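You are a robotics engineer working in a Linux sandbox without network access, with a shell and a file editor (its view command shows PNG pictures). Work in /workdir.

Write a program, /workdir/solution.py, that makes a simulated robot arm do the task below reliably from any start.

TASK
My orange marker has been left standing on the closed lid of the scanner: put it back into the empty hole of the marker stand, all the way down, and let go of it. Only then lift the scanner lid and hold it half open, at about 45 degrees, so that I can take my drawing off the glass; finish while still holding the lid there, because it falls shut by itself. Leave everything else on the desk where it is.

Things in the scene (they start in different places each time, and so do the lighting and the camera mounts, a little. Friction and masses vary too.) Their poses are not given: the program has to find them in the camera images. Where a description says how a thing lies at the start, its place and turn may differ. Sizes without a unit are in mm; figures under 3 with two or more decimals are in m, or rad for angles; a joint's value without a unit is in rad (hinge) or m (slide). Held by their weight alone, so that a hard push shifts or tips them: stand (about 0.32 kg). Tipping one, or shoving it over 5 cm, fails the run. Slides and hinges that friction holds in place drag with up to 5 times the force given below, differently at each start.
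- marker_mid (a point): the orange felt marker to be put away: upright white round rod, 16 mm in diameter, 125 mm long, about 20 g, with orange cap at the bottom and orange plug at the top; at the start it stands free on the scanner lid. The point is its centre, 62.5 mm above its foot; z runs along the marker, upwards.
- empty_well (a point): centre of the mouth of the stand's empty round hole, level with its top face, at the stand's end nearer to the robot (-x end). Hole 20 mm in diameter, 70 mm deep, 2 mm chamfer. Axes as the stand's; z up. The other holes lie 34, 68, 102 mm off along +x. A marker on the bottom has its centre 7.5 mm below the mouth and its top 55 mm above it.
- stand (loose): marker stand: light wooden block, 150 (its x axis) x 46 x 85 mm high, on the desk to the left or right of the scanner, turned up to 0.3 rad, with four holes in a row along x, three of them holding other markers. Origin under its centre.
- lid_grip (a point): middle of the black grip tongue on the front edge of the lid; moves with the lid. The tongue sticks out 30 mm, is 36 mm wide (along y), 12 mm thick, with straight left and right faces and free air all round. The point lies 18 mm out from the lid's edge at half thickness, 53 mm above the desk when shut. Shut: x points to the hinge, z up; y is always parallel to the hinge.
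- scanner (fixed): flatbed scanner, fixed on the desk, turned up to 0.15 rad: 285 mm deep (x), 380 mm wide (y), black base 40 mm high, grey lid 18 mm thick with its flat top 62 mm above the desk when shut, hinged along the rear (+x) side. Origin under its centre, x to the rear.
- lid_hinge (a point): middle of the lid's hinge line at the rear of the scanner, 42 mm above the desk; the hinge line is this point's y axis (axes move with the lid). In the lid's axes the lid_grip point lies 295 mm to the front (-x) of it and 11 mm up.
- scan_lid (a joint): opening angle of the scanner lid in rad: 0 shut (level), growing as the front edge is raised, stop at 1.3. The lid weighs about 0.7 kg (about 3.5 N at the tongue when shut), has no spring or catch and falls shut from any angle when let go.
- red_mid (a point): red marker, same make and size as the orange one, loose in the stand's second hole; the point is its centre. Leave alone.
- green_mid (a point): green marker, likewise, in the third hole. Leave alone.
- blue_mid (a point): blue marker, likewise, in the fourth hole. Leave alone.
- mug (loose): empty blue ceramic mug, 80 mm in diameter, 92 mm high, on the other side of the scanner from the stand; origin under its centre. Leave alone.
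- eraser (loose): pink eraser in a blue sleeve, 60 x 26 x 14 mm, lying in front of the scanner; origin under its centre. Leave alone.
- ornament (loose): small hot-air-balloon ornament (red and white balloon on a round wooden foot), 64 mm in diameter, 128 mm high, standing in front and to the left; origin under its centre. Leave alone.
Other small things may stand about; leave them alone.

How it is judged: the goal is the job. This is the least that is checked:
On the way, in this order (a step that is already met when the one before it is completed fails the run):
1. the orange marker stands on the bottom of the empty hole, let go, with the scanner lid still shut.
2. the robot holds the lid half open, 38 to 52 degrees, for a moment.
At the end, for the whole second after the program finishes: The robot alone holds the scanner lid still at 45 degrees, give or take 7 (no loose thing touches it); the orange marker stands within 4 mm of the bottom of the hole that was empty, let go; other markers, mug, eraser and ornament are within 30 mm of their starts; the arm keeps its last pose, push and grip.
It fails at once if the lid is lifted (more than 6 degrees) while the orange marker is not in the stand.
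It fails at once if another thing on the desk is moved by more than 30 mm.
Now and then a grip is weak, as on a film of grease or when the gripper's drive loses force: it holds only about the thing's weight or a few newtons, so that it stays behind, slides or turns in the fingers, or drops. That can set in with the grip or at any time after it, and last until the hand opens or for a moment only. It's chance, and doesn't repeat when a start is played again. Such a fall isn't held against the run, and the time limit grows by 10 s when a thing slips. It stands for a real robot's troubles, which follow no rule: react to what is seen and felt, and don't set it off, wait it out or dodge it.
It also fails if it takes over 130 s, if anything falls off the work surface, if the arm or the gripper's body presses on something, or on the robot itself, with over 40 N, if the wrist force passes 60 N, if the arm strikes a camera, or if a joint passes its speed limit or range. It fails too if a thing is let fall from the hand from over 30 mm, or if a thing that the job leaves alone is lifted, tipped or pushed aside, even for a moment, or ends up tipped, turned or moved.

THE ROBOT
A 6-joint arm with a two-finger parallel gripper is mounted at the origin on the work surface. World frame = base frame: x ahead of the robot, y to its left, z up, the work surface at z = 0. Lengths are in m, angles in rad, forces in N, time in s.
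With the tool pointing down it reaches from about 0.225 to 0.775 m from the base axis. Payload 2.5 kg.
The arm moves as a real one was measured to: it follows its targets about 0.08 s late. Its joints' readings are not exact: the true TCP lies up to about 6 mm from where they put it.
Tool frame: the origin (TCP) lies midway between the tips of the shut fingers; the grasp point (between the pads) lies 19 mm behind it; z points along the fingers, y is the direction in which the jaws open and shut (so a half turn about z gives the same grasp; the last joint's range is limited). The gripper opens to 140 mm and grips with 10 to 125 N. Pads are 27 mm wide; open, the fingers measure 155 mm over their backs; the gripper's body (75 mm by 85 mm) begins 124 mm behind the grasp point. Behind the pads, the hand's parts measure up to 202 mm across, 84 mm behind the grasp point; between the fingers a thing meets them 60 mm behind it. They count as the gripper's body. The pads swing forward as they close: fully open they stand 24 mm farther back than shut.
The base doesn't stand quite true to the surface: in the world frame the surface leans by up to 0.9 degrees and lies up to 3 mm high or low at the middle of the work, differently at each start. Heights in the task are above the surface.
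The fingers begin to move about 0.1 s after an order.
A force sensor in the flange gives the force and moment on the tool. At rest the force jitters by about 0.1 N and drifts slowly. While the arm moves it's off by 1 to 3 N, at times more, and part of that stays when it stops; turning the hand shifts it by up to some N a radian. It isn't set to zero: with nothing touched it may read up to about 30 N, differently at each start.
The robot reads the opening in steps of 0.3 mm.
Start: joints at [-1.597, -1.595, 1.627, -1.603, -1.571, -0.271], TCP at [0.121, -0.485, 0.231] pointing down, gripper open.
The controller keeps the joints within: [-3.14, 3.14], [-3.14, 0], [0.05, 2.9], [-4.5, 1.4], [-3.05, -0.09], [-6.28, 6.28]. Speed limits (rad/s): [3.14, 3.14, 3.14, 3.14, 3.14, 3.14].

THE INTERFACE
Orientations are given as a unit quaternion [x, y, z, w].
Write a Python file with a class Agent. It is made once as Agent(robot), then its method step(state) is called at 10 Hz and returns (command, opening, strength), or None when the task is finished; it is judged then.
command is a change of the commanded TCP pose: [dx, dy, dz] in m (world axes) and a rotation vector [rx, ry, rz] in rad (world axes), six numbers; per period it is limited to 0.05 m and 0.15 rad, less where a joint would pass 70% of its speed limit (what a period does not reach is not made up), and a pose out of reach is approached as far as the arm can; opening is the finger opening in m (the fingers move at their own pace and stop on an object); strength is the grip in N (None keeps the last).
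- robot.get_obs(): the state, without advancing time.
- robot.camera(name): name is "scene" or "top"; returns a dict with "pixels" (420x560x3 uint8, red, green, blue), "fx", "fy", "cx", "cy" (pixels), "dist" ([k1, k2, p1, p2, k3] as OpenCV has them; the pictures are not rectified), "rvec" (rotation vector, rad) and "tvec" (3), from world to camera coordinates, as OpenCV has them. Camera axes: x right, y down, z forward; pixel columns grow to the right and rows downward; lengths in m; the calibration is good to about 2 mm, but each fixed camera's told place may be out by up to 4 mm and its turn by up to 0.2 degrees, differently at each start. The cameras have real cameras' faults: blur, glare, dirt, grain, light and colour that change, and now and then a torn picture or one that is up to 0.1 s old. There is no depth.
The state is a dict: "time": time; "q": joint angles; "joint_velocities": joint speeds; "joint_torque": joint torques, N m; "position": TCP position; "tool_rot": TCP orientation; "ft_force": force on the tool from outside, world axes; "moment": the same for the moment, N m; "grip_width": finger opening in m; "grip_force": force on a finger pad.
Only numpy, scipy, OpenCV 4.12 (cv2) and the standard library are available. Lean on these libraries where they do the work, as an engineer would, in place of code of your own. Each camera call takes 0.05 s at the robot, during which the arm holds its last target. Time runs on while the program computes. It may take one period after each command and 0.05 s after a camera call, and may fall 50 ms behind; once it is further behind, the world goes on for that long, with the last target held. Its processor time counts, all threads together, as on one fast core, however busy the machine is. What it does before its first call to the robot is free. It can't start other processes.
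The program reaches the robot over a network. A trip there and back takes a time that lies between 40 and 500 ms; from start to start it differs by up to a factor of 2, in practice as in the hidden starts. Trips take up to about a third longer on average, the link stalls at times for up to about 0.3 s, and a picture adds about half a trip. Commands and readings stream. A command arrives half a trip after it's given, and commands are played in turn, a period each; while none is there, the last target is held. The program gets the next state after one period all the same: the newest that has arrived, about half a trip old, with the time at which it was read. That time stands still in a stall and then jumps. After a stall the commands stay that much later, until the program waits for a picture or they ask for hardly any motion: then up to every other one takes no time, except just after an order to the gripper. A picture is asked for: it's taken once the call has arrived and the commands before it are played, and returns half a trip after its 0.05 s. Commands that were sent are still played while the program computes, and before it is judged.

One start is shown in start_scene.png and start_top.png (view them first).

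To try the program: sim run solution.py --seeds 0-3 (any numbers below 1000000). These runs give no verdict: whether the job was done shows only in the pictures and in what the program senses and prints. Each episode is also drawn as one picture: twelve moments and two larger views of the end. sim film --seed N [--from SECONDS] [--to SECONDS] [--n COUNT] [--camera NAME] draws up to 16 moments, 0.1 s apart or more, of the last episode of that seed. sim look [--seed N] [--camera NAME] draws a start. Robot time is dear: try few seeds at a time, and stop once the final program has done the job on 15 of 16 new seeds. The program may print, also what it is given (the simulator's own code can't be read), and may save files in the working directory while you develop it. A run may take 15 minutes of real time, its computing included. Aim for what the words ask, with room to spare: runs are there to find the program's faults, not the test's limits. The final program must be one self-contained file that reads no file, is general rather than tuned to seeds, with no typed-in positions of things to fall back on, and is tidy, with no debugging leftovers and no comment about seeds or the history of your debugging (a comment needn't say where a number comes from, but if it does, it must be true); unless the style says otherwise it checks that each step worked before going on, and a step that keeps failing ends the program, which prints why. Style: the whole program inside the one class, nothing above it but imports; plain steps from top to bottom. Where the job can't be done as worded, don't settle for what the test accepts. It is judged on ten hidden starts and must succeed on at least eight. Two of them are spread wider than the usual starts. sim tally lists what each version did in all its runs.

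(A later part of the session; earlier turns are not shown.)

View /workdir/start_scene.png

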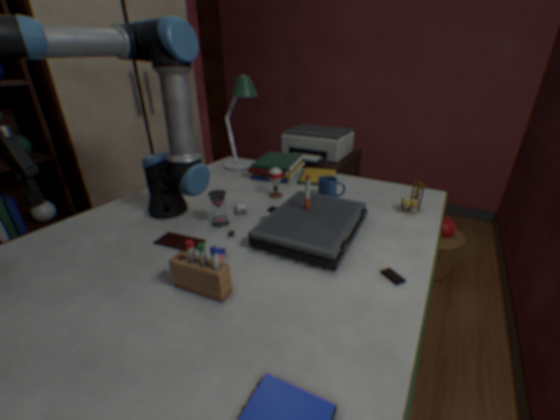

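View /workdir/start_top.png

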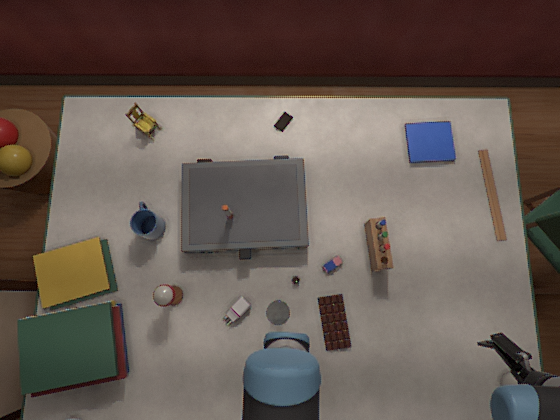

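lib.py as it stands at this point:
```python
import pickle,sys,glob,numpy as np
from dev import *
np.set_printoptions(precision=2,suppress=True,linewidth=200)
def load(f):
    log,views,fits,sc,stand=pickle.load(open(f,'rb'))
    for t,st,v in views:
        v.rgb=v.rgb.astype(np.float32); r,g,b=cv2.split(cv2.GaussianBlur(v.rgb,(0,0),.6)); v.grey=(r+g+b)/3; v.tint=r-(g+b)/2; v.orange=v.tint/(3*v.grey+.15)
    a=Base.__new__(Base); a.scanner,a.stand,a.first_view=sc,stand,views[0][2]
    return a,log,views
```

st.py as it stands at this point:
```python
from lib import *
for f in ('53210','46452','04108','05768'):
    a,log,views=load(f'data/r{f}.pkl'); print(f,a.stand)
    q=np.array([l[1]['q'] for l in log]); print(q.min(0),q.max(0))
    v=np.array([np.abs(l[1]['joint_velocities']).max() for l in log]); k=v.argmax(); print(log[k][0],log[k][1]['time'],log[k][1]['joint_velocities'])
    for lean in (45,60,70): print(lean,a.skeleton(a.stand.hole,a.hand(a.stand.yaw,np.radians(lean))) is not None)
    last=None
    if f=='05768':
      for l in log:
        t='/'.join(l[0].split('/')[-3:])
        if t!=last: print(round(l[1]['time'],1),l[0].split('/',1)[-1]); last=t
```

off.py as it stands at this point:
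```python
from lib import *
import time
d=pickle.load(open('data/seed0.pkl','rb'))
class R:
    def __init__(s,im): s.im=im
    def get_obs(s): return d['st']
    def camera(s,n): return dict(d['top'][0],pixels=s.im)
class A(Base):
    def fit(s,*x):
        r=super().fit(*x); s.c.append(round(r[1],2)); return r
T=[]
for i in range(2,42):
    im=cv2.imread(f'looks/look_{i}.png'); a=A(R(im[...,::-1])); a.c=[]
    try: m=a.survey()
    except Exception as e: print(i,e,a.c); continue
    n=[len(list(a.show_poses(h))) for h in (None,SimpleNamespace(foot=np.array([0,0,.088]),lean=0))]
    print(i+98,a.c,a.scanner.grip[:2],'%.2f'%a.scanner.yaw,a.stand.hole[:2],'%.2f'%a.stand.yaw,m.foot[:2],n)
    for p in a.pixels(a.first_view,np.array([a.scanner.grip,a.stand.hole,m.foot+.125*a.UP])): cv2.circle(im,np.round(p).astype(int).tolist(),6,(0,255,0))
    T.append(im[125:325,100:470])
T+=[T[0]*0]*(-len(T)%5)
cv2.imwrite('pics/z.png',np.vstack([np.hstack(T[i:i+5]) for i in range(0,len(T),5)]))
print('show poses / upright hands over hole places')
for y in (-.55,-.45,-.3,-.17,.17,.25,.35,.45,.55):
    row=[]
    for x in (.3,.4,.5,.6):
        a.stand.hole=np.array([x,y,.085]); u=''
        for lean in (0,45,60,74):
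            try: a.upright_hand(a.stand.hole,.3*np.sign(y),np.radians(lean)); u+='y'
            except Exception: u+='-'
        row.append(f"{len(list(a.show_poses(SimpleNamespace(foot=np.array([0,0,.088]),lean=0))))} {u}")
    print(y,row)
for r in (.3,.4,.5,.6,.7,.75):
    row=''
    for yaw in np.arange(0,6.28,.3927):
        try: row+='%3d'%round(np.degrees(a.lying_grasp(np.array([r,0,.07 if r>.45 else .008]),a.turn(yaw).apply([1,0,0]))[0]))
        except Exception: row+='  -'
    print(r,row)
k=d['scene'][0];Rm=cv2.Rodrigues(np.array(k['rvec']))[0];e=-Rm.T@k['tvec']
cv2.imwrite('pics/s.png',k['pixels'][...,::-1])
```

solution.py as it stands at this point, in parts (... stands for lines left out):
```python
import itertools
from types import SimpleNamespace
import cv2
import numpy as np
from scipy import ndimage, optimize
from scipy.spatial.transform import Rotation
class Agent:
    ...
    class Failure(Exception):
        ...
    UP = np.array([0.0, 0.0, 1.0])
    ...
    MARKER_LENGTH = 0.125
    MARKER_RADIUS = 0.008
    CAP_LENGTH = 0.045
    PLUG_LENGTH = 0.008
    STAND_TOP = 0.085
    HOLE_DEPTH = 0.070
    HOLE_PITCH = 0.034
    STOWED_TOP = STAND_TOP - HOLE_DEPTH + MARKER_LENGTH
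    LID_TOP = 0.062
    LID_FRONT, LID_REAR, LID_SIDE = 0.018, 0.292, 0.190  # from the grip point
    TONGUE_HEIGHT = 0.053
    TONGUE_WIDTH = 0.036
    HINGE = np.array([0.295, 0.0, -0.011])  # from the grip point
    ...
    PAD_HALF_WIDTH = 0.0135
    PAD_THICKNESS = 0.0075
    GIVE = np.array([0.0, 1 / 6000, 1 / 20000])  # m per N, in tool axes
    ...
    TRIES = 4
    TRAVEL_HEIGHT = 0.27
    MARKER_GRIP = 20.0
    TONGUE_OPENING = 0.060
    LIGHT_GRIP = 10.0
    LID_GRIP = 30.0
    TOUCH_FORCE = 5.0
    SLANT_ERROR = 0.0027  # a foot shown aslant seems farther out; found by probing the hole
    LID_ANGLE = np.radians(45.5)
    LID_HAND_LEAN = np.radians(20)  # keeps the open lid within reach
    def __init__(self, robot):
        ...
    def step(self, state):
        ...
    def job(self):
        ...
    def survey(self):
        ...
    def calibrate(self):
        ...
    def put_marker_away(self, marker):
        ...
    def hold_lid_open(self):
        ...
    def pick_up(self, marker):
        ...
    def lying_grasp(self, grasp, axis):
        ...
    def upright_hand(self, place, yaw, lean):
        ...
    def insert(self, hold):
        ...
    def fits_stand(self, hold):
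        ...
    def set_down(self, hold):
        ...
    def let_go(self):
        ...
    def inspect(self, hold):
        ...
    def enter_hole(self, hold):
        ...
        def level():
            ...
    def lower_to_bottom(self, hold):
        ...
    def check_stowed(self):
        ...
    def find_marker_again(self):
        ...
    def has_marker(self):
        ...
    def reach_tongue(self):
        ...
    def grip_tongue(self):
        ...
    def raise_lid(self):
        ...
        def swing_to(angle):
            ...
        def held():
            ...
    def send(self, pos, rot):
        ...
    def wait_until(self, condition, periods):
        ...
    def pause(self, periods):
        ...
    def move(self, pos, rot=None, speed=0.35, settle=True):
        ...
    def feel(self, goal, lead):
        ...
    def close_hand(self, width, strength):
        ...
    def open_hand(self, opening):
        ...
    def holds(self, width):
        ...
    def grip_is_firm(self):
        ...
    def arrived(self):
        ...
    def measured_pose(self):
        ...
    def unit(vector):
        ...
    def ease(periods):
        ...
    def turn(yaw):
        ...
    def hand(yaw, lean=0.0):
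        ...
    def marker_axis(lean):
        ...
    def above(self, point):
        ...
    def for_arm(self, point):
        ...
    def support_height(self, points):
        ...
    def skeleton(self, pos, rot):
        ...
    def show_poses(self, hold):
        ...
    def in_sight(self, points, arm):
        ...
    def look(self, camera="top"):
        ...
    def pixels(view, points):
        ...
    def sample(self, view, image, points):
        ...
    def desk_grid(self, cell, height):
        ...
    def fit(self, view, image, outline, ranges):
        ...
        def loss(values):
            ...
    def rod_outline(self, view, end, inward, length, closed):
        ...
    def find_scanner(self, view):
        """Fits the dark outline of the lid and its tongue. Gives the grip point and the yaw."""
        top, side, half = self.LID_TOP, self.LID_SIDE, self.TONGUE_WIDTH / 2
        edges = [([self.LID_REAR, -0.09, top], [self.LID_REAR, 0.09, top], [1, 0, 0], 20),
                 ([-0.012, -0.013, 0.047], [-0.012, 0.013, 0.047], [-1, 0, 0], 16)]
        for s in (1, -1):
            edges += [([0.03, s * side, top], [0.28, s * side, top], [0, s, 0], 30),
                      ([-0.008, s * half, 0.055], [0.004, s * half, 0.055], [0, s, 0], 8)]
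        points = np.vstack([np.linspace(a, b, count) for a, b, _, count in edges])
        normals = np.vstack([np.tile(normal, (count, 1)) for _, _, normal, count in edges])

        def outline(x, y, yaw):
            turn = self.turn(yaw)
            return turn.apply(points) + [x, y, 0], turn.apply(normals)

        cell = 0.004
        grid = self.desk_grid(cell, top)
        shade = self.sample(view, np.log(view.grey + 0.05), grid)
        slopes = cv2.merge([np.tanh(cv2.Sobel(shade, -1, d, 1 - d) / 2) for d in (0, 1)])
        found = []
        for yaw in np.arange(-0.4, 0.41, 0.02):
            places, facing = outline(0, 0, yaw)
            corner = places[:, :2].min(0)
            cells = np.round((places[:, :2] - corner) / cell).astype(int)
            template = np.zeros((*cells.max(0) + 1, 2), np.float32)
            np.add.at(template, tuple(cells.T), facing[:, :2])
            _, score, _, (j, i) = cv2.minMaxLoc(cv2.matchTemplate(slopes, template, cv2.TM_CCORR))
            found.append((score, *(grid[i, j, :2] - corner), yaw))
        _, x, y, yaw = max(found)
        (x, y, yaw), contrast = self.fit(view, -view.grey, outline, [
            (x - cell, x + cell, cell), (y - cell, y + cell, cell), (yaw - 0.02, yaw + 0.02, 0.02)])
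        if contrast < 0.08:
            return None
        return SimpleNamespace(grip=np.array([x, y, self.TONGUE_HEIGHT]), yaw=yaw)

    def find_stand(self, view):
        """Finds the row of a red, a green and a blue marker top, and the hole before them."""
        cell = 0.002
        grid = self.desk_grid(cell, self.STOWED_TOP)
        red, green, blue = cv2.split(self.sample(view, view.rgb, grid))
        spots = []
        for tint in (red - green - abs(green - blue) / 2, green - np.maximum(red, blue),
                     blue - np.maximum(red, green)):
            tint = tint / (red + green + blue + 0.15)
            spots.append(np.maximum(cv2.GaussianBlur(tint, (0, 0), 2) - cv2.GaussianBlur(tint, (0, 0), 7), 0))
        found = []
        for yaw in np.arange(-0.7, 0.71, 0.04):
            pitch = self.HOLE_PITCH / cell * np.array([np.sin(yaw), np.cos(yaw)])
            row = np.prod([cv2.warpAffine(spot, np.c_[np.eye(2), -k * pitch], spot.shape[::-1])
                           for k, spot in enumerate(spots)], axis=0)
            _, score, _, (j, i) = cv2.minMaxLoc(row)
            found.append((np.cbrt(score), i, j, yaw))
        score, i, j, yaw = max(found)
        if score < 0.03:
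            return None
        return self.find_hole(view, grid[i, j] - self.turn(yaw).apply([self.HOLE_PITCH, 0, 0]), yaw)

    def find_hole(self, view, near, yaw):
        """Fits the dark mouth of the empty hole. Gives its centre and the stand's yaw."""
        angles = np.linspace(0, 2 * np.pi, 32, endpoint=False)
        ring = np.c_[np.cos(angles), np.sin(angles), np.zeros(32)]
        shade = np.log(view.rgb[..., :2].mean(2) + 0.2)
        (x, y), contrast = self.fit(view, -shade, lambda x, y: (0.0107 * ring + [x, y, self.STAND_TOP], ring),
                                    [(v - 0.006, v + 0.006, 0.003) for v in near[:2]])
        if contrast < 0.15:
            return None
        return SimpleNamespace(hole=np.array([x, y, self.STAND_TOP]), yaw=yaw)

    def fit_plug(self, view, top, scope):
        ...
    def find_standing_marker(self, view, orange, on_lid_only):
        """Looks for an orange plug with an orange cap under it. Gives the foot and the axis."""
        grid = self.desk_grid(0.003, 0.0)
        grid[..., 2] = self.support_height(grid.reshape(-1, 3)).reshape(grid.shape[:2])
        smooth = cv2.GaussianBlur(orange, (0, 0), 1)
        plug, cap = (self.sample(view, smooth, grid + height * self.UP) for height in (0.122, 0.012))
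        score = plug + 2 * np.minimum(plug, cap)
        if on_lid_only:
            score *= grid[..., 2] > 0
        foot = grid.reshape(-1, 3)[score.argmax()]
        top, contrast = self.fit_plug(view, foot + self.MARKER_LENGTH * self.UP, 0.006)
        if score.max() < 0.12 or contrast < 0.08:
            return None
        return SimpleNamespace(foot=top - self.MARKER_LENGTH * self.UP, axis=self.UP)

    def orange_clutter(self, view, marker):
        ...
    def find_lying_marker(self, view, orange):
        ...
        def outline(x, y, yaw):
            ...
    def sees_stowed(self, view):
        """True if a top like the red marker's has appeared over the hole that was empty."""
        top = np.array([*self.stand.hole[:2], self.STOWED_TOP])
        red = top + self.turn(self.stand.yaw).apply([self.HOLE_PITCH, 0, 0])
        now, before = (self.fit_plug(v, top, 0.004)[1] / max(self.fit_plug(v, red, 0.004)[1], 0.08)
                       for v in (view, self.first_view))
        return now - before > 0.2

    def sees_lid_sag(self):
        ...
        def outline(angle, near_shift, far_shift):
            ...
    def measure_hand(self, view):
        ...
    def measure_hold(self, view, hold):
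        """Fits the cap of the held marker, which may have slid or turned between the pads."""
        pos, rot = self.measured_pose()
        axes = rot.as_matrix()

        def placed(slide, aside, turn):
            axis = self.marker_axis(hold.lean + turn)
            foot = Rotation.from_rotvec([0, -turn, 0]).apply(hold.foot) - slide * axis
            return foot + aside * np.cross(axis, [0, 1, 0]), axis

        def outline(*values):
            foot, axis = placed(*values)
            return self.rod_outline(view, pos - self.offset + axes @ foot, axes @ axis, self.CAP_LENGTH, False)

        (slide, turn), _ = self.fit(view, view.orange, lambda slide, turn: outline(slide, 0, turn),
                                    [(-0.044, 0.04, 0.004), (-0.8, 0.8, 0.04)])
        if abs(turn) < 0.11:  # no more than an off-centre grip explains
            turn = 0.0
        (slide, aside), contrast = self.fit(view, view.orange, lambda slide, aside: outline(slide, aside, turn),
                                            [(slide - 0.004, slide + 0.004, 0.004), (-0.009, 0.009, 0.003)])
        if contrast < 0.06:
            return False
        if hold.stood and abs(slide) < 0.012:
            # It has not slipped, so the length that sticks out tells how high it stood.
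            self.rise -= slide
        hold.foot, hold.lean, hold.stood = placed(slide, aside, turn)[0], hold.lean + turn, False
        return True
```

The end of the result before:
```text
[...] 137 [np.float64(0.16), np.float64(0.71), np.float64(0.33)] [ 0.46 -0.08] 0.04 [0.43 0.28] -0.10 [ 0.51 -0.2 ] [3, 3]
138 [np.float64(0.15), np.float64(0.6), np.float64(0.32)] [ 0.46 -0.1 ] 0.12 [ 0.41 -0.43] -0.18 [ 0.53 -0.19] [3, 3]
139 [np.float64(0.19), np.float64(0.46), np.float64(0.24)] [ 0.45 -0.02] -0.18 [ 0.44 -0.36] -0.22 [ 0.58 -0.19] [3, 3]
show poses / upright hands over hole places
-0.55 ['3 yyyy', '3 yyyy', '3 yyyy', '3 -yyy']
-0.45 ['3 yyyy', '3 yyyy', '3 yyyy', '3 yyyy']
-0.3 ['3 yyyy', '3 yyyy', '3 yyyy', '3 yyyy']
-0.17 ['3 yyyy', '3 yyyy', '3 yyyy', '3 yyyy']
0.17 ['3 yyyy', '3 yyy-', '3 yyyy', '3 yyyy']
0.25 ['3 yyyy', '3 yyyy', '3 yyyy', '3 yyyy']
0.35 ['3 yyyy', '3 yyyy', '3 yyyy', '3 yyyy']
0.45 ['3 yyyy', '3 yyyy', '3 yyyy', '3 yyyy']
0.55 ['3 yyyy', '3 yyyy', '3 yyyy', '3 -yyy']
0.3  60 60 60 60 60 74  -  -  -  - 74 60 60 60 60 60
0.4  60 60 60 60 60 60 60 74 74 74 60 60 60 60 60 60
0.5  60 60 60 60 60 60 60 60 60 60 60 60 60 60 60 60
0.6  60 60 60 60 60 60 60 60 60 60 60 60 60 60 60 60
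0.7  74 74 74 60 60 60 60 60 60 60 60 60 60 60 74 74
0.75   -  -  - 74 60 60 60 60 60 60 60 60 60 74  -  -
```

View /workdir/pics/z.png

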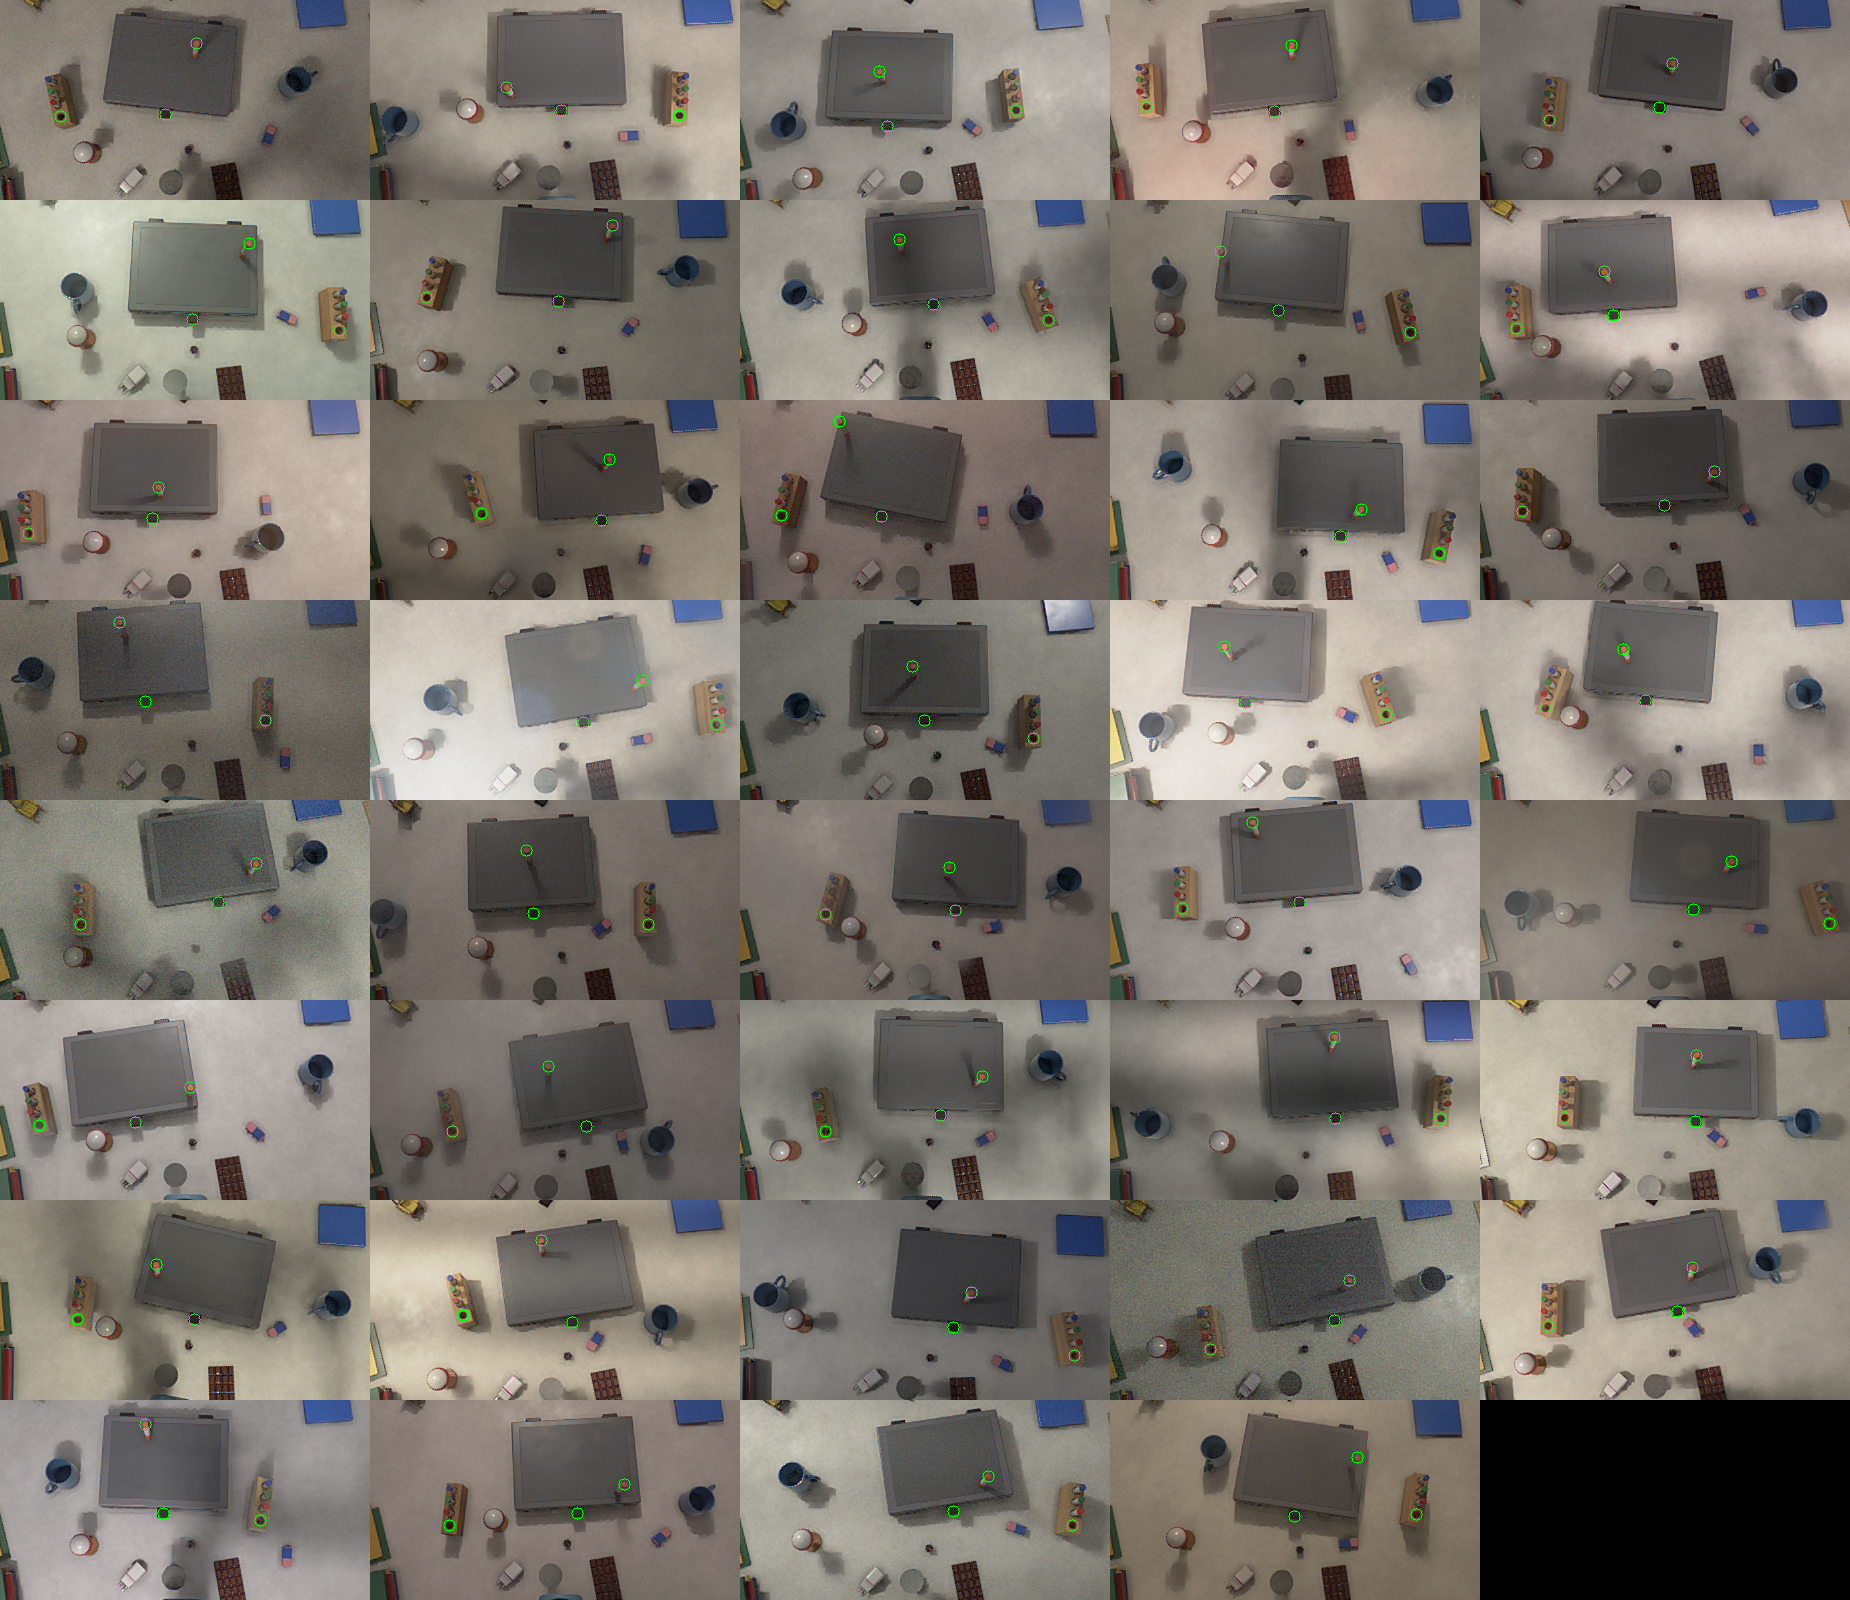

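```bash
cd /workdir; cat > x_grab.py <<'E'
class Agent(Dev):
    def job(s):
        s.first_view=s.look(); s.look(); 
        yield from s.pause(1)
E
python3 mkdev.py x_grab.py; sim run dev.py --seeds 123 > run.log; f=$(grep -oP 'file \K\d+' run.log); cp data/r$f.pkl data/smudge.pkl; cat > st.py <<'E'
from lib import *
a,log,views=load('data/smudge.pkl')
v=views[0][2]
def fit(*x):
    r=Base.fit(a,*x);print(r);return r
a.fit=fit
print(a.find_stand(v))
im=np.clip(v.rgb[...,::-1]*200,0,255).astype(np.uint8)
cv2.imwrite('pics/z.png',np.hstack([cv2.resize(im,None,fx=1.5,fy=1.5),cv2.resize(im[180:285,340:430],None,fx=6,fy=6,interpolation=cv2.INTER_CUBIC)]))
E
python3 st.py
```

View /workdir/pics/z.png

```text
(array([ 0.87, -0.33]), np.float64(0.007555129937827587))
None
```

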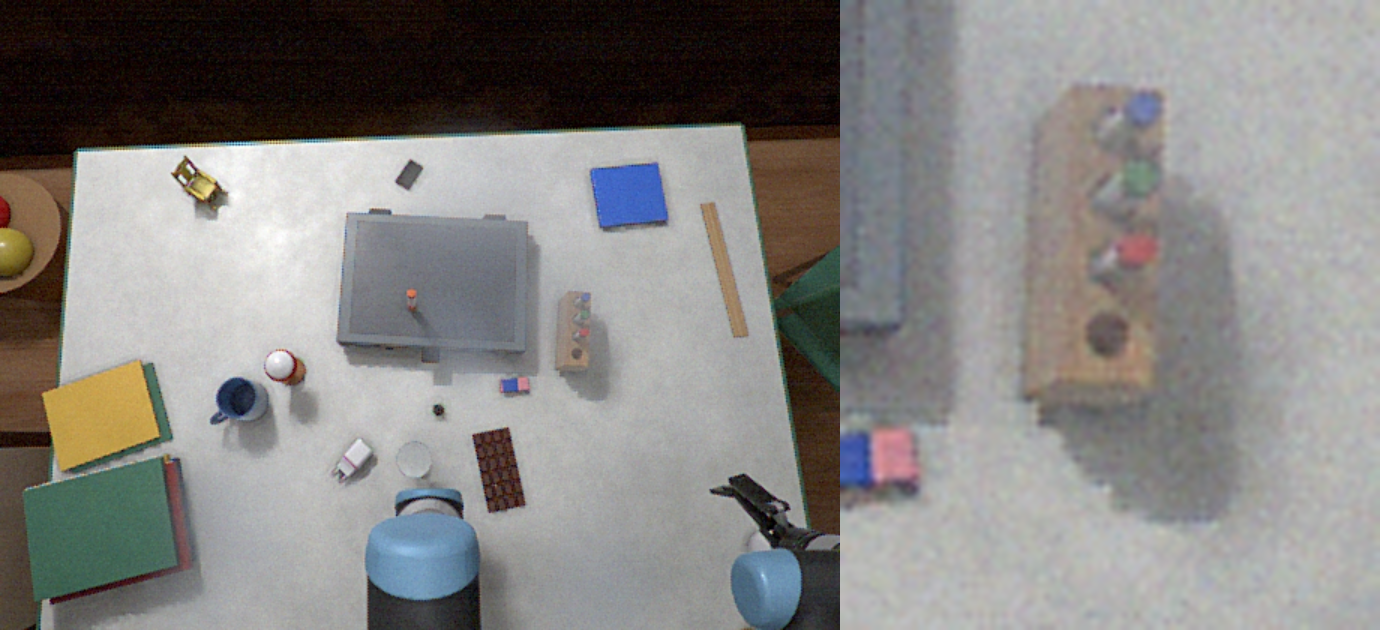

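```bash
cd /workdir; python3 - <<'E'
s=open('solution.py').read()
def rep(a,b):
    global s
    assert s.count(a)==1,a
    s=s.replace(a,b)
def between(a,b,new):
    global s
    i,j=s.index(a),s.index(b); s=s[:i]+new+s[j:]
between("    def find_stand(","    def find_hole",'''    def find_stand(self, view):
        """Finds a dark hole in a row with a red, a green and a blue marker top."""
        cell = 0.002
        grid = self.desk_grid(cell, self.STAND_TOP)
        red, green, blue = cv2.split(self.sample(view, view.rgb, self.desk_grid(cell, self.STOWED_TOP)))
        light = red + green + blue + 0.5
        looks = [-self.sample(view, view.grey, grid), (red - green - abs(green - blue) / 2) / light,
                 (green - np.maximum(red, blue)) / light, (blue - np.maximum(red, green)) / light]
        # The top-hat filter keeps small spots only; the cap keeps one spot from outvoting the rest.
        spots = [np.minimum(cv2.morphologyEx(cv2.GaussianBlur(look, (0, 0), 2), cv2.MORPH_TOPHAT,
                                             np.ones((13, 13))), 0.3) for look in looks]
        found = []
        for yaw in np.arange(-0.7, 0.71, 0.04):
            pitch = self.HOLE_PITCH / cell * np.array([np.sin(yaw), np.cos(yaw)])
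            row = np.prod([cv2.warpAffine(spot, np.c_[np.eye(2), -k * pitch], spot.shape[::-1])
                           for k, spot in enumerate(spots)], axis=0)
            _, score, _, (j, i) = cv2.minMaxLoc(row)
            found.append((score, i, j, yaw))
        _, i, j, yaw = max(found)
        return self.find_hole(view, grid[i, j], yaw)

''')
rep("np.minimum(cv2.morphologyEx(cv2.GaussianBlur(look, (0, 0), 2), cv2.MORPH_TOPHAT,\n                                             np.ones((13, 13))), 0.3) for look in looks]","cv2.morphologyEx(cv2.GaussianBlur(look, (0, 0), 2), cv2.MORPH_TOPHAT, np.ones((13, 13)))\n                 for look in looks]")
rep("# The top-hat filter keeps small spots only; the cap keeps one spot from outvoting the rest.","# The top-hat filter keeps small spots and drops edges.")
rep("        if contrast < 0.15:\n            return None\n        return SimpleNamespace(hole","        if contrast < 0.08:\n            return None\n        return SimpleNamespace(hole")
rep("if contrast < 0.06:","if contrast < 0.04:")
rep("0.004)[1], 0.08)","0.004)[1], 0.04)")
rep("        if contrast < 0.08:\n            return None\n        return SimpleNamespace(grip","        if contrast < 0.05:\n            return None\n        return SimpleNamespace(grip")
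open('solution.py','w').write(s)
E
python3 mkdev.py; cat > off2.py <<'E'
from lib import *
d=pickle.load(open('data/seed0.pkl','rb')); rng=np.random.default_rng(0)
class R:
    def __init__(s,im,n=0): s.im=im;s.n=n
    def get_obs(s): return d['st']
    def camera(s,n): return dict(d['top'][0],pixels=np.clip(s.im+s.n*rng.normal(size=s.im.shape),0,255))
Y,X=np.mgrid[:420,:560]
for i in range(2,42):
    im=cv2.imread(f'looks/look_{i}.png')[...,::-1].astype(float); a=Base(R(im)); m=a.survey()
    P=np.array([a.scanner.grip,a.stand.hole,m.foot]); out=[]
    for k,(u,v) in enumerate(a.pixels(a.first_view,P+[[0,0,0],[.04,0,0],[0,0,.1]])):
        w=.65*np.exp(-((X-u)**2+(Y-v)**2)/2/45**2)[...,None]
        b=Base(R(im*(1-w)+w*np.median(im[130:330,130:430],axis=(0,1))*rng.uniform(.6,1.1),4))
        try: n=b.survey(); out.append('%.1f'%(1e3*np.abs(np.array([b.scanner.grip,b.stand.hole,n.foot])-P).max()))
        except Exception as e: out.append(str(e))
    print(i+98,a.stand.hole[:2],'%.2f'%a.stand.yaw,out)
E
python3 off2.py
```

```text
100 [0.45 0.34] 0.22 ['0.5', '0.1', '0.5']
101 [ 0.44 -0.37] -0.10 ['0.3', '0.4', '0.3']
102 [ 0.46 -0.28] 0.06 ['367.7', '0.2', '0.2']
103 [0.48 0.41] 0.10 ['1.2', '0.3', '0.6']
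104 [0.44 0.31] -0.06 ['0.7', '1004.3', '0.3']
105 [ 0.39 -0.45] -0.02 ['0.3', '0.4', '0.2']
106 [0.51 0.35] -0.30 ['5.7', '1052.8', '0.2']
107 [ 0.42 -0.37] 0.30 ['3.4', '0.4', '1.3']
108 [ 0.39 -0.34] 0.18 ['0.6', '0.3', '0.5']
109 [0.42 0.4 ] 0.06 ['0.3', '0.8', '0.3']
110 [0.41 0.42] 0.10 ['1.3', '0.4', '0.5']
111 [0.46 0.19] 0.30 ['0.6', '0.2', '0.7']
112 [0.46 0.39] -0.22 ['0.5', '0.2', '0.3']
113 [ 0.33 -0.42] -0.30 ['1.4', '288.9', '0.7']
114 [0.47 0.39] -0.06 ['0.8', '0.3', '0.7']
115 [ 0.43 -0.24] -0.06 ['1.9', '945.6', '54.7']
116 [ 0.41 -0.47] 0.02 ['7.5', '0.3', 'the marker cannot be found']
117 [ 0.38 -0.32] -0.02 ['0.4', '774.6', '0.5']
118 [ 0.44 -0.28] 0.26 ['1.2', '0.5', '0.5']
119 [0.48 0.32] -0.30 ['1.6', '0.4', '0.4']
120 [0.43 0.28] -0.02 ['0.5', '981.7', '0.5']
121 [ 0.41 -0.28] -0.06 ['1.6', '0.3', '0.8']
122 [0.46 0.26] -0.30 ['1.0', '971.3', '0.8']
123 [0.81 0.7 ] -0.38 ['354.9', '999.3', '280.0']
124 [0.47 0.3 ] 0.06 ['0.4', '0.2', '0.2']
125 [ 0.41 -0.48] 0.26 ['0.7', '0.3', '0.3']
126 [0.43 0.39] 0.26 ['0.8', '1092.7', '4.2']
127 [0.41 0.27] 0.22 ['1.0', '0.3', '0.5']
128 [0.41 0.26] 0.18 ['0.4', '365.3', '0.7']
129 [ 0.43 -0.43] -0.14 ['0.6', '0.3', '0.2']
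130 [0.45 0.27] -0.06 ['1.2', '0.4', '0.7']
131 [0.44 0.29] -0.14 ['0.5', '0.3', '0.3']
132 [0.45 0.24] 0.26 ['0.9', '0.4', '0.8']
133 [ 0.32 -0.43] 0.10 ['2.5', '0.2', '0.3']
134 [0.36 0.22] 0.18 ['0.8', '482.7', '0.3']
135 [0.42 0.31] -0.02 ['1.2', '0.2', '0.4']
136 [ 0.43 -0.23] -0.18 ['0.4', '0.3', '0.4']
137 [0.43 0.28] -0.10 ['3.1', '0.4', '4.8']
138 [ 0.41 -0.43] -0.18 ['0.9', '0.3', '0.5']
139 [ 0.44 -0.36] -0.26 ['2.3', '0.4', '0.6']
```

```bash
cd /workdir; python3 - <<'E'
s=open('solution.py').read()
i,j=s.index("        looks = [-self.sample"),s.index("        found = []\n        for yaw in np.arange(-0.7")
s=s[:i]+'''        looks = [1 - self.sample(view, view.grey, grid), (red - green - abs(green - blue) / 2) / light,
                 (green - np.maximum(red, blue)) / light, (blue - np.maximum(red, green)) / light]
        spots = []
        for look in looks:
            look = np.maximum(cv2.GaussianBlur(look, (0, 0), 2), 0)
            # Keep small spots that stand out on all sides, and drop edges and stripes.
            beside = [cv2.morphologyEx(look, cv2.MORPH_OPEN, line.astype(np.uint8))
                      for line in (np.ones((17, 1)), np.ones((1, 17)), np.eye(13), np.eye(13)[::-1])]
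            spots.append(look - np.max(beside, axis=0))
'''+s[j:]
open('solution.py','w').write(s)
E
python3 mkdev.py; python3 off2.py | awk '/[0-9][0-9]\.[0-9]'"'"'|cannot|^123/'; python3 st.py
```

```text
102 [ 0.46 -0.28] 0.06 ['367.7', '0.2', '0.2']
115 [ 0.43 -0.24] -0.06 ['1.9', '0.8', '54.7']
116 [ 0.41 -0.47] -0.02 ['7.5', '0.1', 'the marker cannot be found']
123 [ 0.45 -0.3 ] -0.10 ['354.9', 'the stand cannot be found', '279.8']
(array([ 0.44, -0.3 ]), np.float64(0.2763459384441376))
namespace(hole=array([ 0.44, -0.3 ,  0.09]), yaw=np.float64(-0.13999999999999946))
```

```bash
cd /workdir; sed -e 's/for i in range(2,42):/T=[]\nfor i in (4,17,18):/' -e "s/^        except Exception as e: out.append(str(e))/        except Exception as e: out.append(str(e)); n=m\n        if k!=1:\n            z=np.clip(b.first_view.rgb[...,::-1]*200,0,255).astype(np.uint8)\n            for p in b.pixels(b.first_view,np.array([b.scanner.grip,n.foot,n.foot+.125*b.UP])): cv2.circle(z,np.round(p).astype(int).tolist(),6,(0,255,0))\n            T.append(z)/" off2.py > off3.py; echo "cv2.imwrite('pics/z.png',np.vstack([np.hstack(T[0::2]),np.hstack(T[1::2])]))" >> off3.py; python3 off3.py
```

View /workdir/pics/z.png

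```text
102 [ 0.46 -0.28] 0.06 ['367.1', '0.2', '0.2']
115 [ 0.43 -0.24] -0.06 ['2.1', '0.4', '54.8']
116 [ 0.41 -0.47] -0.02 ['7.6', '0.2', 'the marker cannot be found']
```

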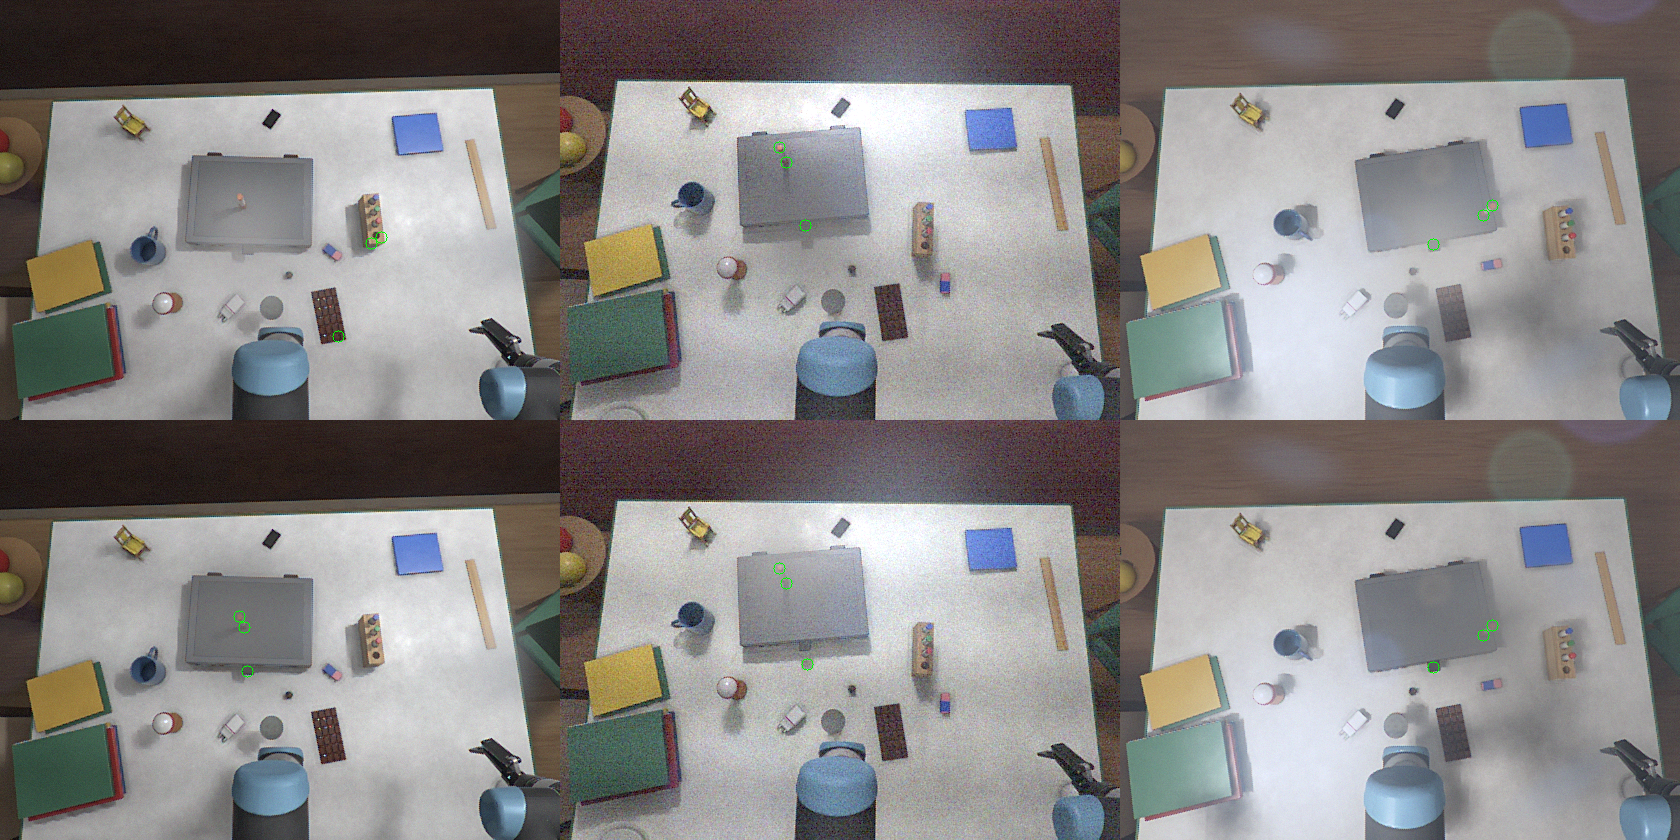

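```bash
cd /workdir; python3 - <<'E'
s=open('solution.py').read()
def rep(a,b):
    global s
    assert s.count(a)==1,a
    s=s.replace(a,b)
rep('''        shade = self.sample(view, np.log(view.grey + 0.05), grid)
        slopes = cv2.merge([np.tanh(cv2.Sobel(shade, -1, d, 1 - d) / 2) for d in (0, 1)])
''','''        shade = cv2.GaussianBlur(self.sample(view, np.log(view.grey + 0.2), grid), (0, 0), 1)
        slopes = cv2.merge([cv2.Sobel(shade, -1, d, 1 - d) for d in (0, 1)])
        slopes /= np.linalg.norm(slopes, axis=-1, keepdims=True) + 0.15  # faint edges count too
''')
rep('''            edges += [([0.03, s * side, top], [0.28, s * side, top], [0, s, 0], 30),
''','''            edges += [([0.03, s * side, top], [0.28, s * side, top], [0, s, 0], 30),
                      ([self.LID_REAR, s * 0.155, top], [self.LID_REAR, s * 0.18, top], [1, 0, 0], 6),
                      ([self.LID_FRONT, s * 0.04, 0], [self.LID_FRONT, s * 0.18, 0], [-1, 0, 0], 6),
''')
rep("if score.max() < 0.12 or contrast < 0.08:","if score.max() < 0.06 or contrast < 0.04:")
open('solution.py','w').write(s)
E
python3 mkdev.py; python3 off2.py | awk '/([0-9][0-9]|[4-9])\.[0-9]'"'"'|cannot|^123/'; cat > st.py <<'E'
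from lib import *
for f in sorted(glob.glob('data/r*.pkl')):
    a,log,views=load(f)
    if a.scanner is None: continue
    n=a.find_scanner(views[0][2]); st=a.find_stand(views[0][2]); print(f,(n.grip-a.scanner.grip)*1e3,'%.3f'%(n.yaw-a.scanner.yaw),(st.hole-a.stand.hole)*1e3,'%.2f'%(st.yaw-a.stand.yaw))
E
python3 st.py
```

```text
101 [ 0.44 -0.37] -0.10 ['0.6', '0.2', '13.7']
102 [ 0.46 -0.28] 0.06 ['1.2', '5.0', '5.0']
106 [0.51 0.35] -0.26 ['5.5', '0.2', '0.7']
114 [0.47 0.39] -0.02 ['1.2', '0.3', '16.8']
115 [ 0.43 -0.24] -0.06 ['55.9', '3.3', '0.2']
116 [ 0.41 -0.47] -0.02 ['6.1', '0.4', '0.5']
120 [0.43 0.28] -0.02 ['15.0', '0.2', '0.4']
123 [ 0.45 -0.3 ] -0.10 ['0.8', '0.4', '0.5']
126 [0.43 0.39] 0.26 ['0.3', '0.2', '4.5']
130 [0.45 0.27] -0.02 ['9.9', '0.3', '0.4']
133 [ 0.32 -0.43] 0.06 ['8.3', '0.2', '2.2']
137 [0.43 0.28] -0.10 ['1.2', '5.9', '0.7']
data/r04108.pkl [-16.02  27.31   0.  ] 0.004 [ 0.01 -0.09  0.  ] 0.00
data/r05768.pkl [-43.99   1.02   0.  ] 0.004 [ 0.2  -0.03  0.  ] 0.00
data/r10092.pkl [0.05 0.12 0.  ] -0.001 [-0.06  0.01  0.  ] 0.04
data/r12764.pkl [-0.09 -0.18  0.  ] 0.002 [-0.15  0.21  0.  ] 0.00
data/r15411.pkl [-0.01 -0.03  0.  ] 0.000 [0.54 0.01 0.  ] 0.04
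data/r28623.pkl [-0.16 -0.13  0.  ] 0.002 [ 0.2  -0.16  0.  ] 0.00
data/r38956.pkl [0.16 0.05 0.  ] 0.000 [ 0.92 -0.07  0.  ] 0.00
data/r44288.pkl [-0.66 -0.03  0.  ] -0.169 [-0.    0.09  0.  ] 0.00
data/r46452.pkl [-0.06  0.08  0.  ] -0.001 [-0.   -0.13  0.  ] 0.00
data/r52276.pkl [0.11 0.09 0.  ] -0.000 [-0.01  0.11  0.  ] 0.04
data/r53210.pkl [ 0.27 -0.29  0.  ] 0.003 [ 0.07 -0.    0.  ] 0.00
data/r53869.pkl [-0.06  0.15  0.  ] -0.001 [1.69 0.55 0.  ] 0.00
data/r59193.pkl [ 0.08 -0.03  0.  ] 0.000 [-0.  0.  0.] -0.04
data/r60966.pkl [0.28 0.29 0.  ] -0.002 [0.07 0.07 0.  ] 0.00
data/r61919.pkl [0.26 0.63 0.  ] -0.003 [0.36 0.32 0.  ] 0.00
data/r65660.pkl [ 0.13 -0.19  0.  ] 0.001 [ 0.07 -0.08  0.  ] 0.00
data/r67089.pkl [-16.11  27.24   0.  ] 0.008 [-0.  0.  0.] 0.00
data/r75524.pkl [-0.04 -0.1   0.  ] 0.000 [-0.17  0.09  0.  ] 0.00
data/r79082.pkl [ 0.07 -0.    0.  ] -0.001 [-0.19 -0.05  0.  ] -0.04
data/r88514.pkl [-0.09 -0.13  0.  ] 0.002 [-0.19  0.1   0.  ] 0.00
data/r94299.pkl [ 20.4  -29.37   0.  ] 0.021 [-0.17 -0.35  0.  ] 0.04
data/r94541.pkl [0.13 0.46 0.  ] -0.004 [0.15 0.01 0.  ] 0.04
```

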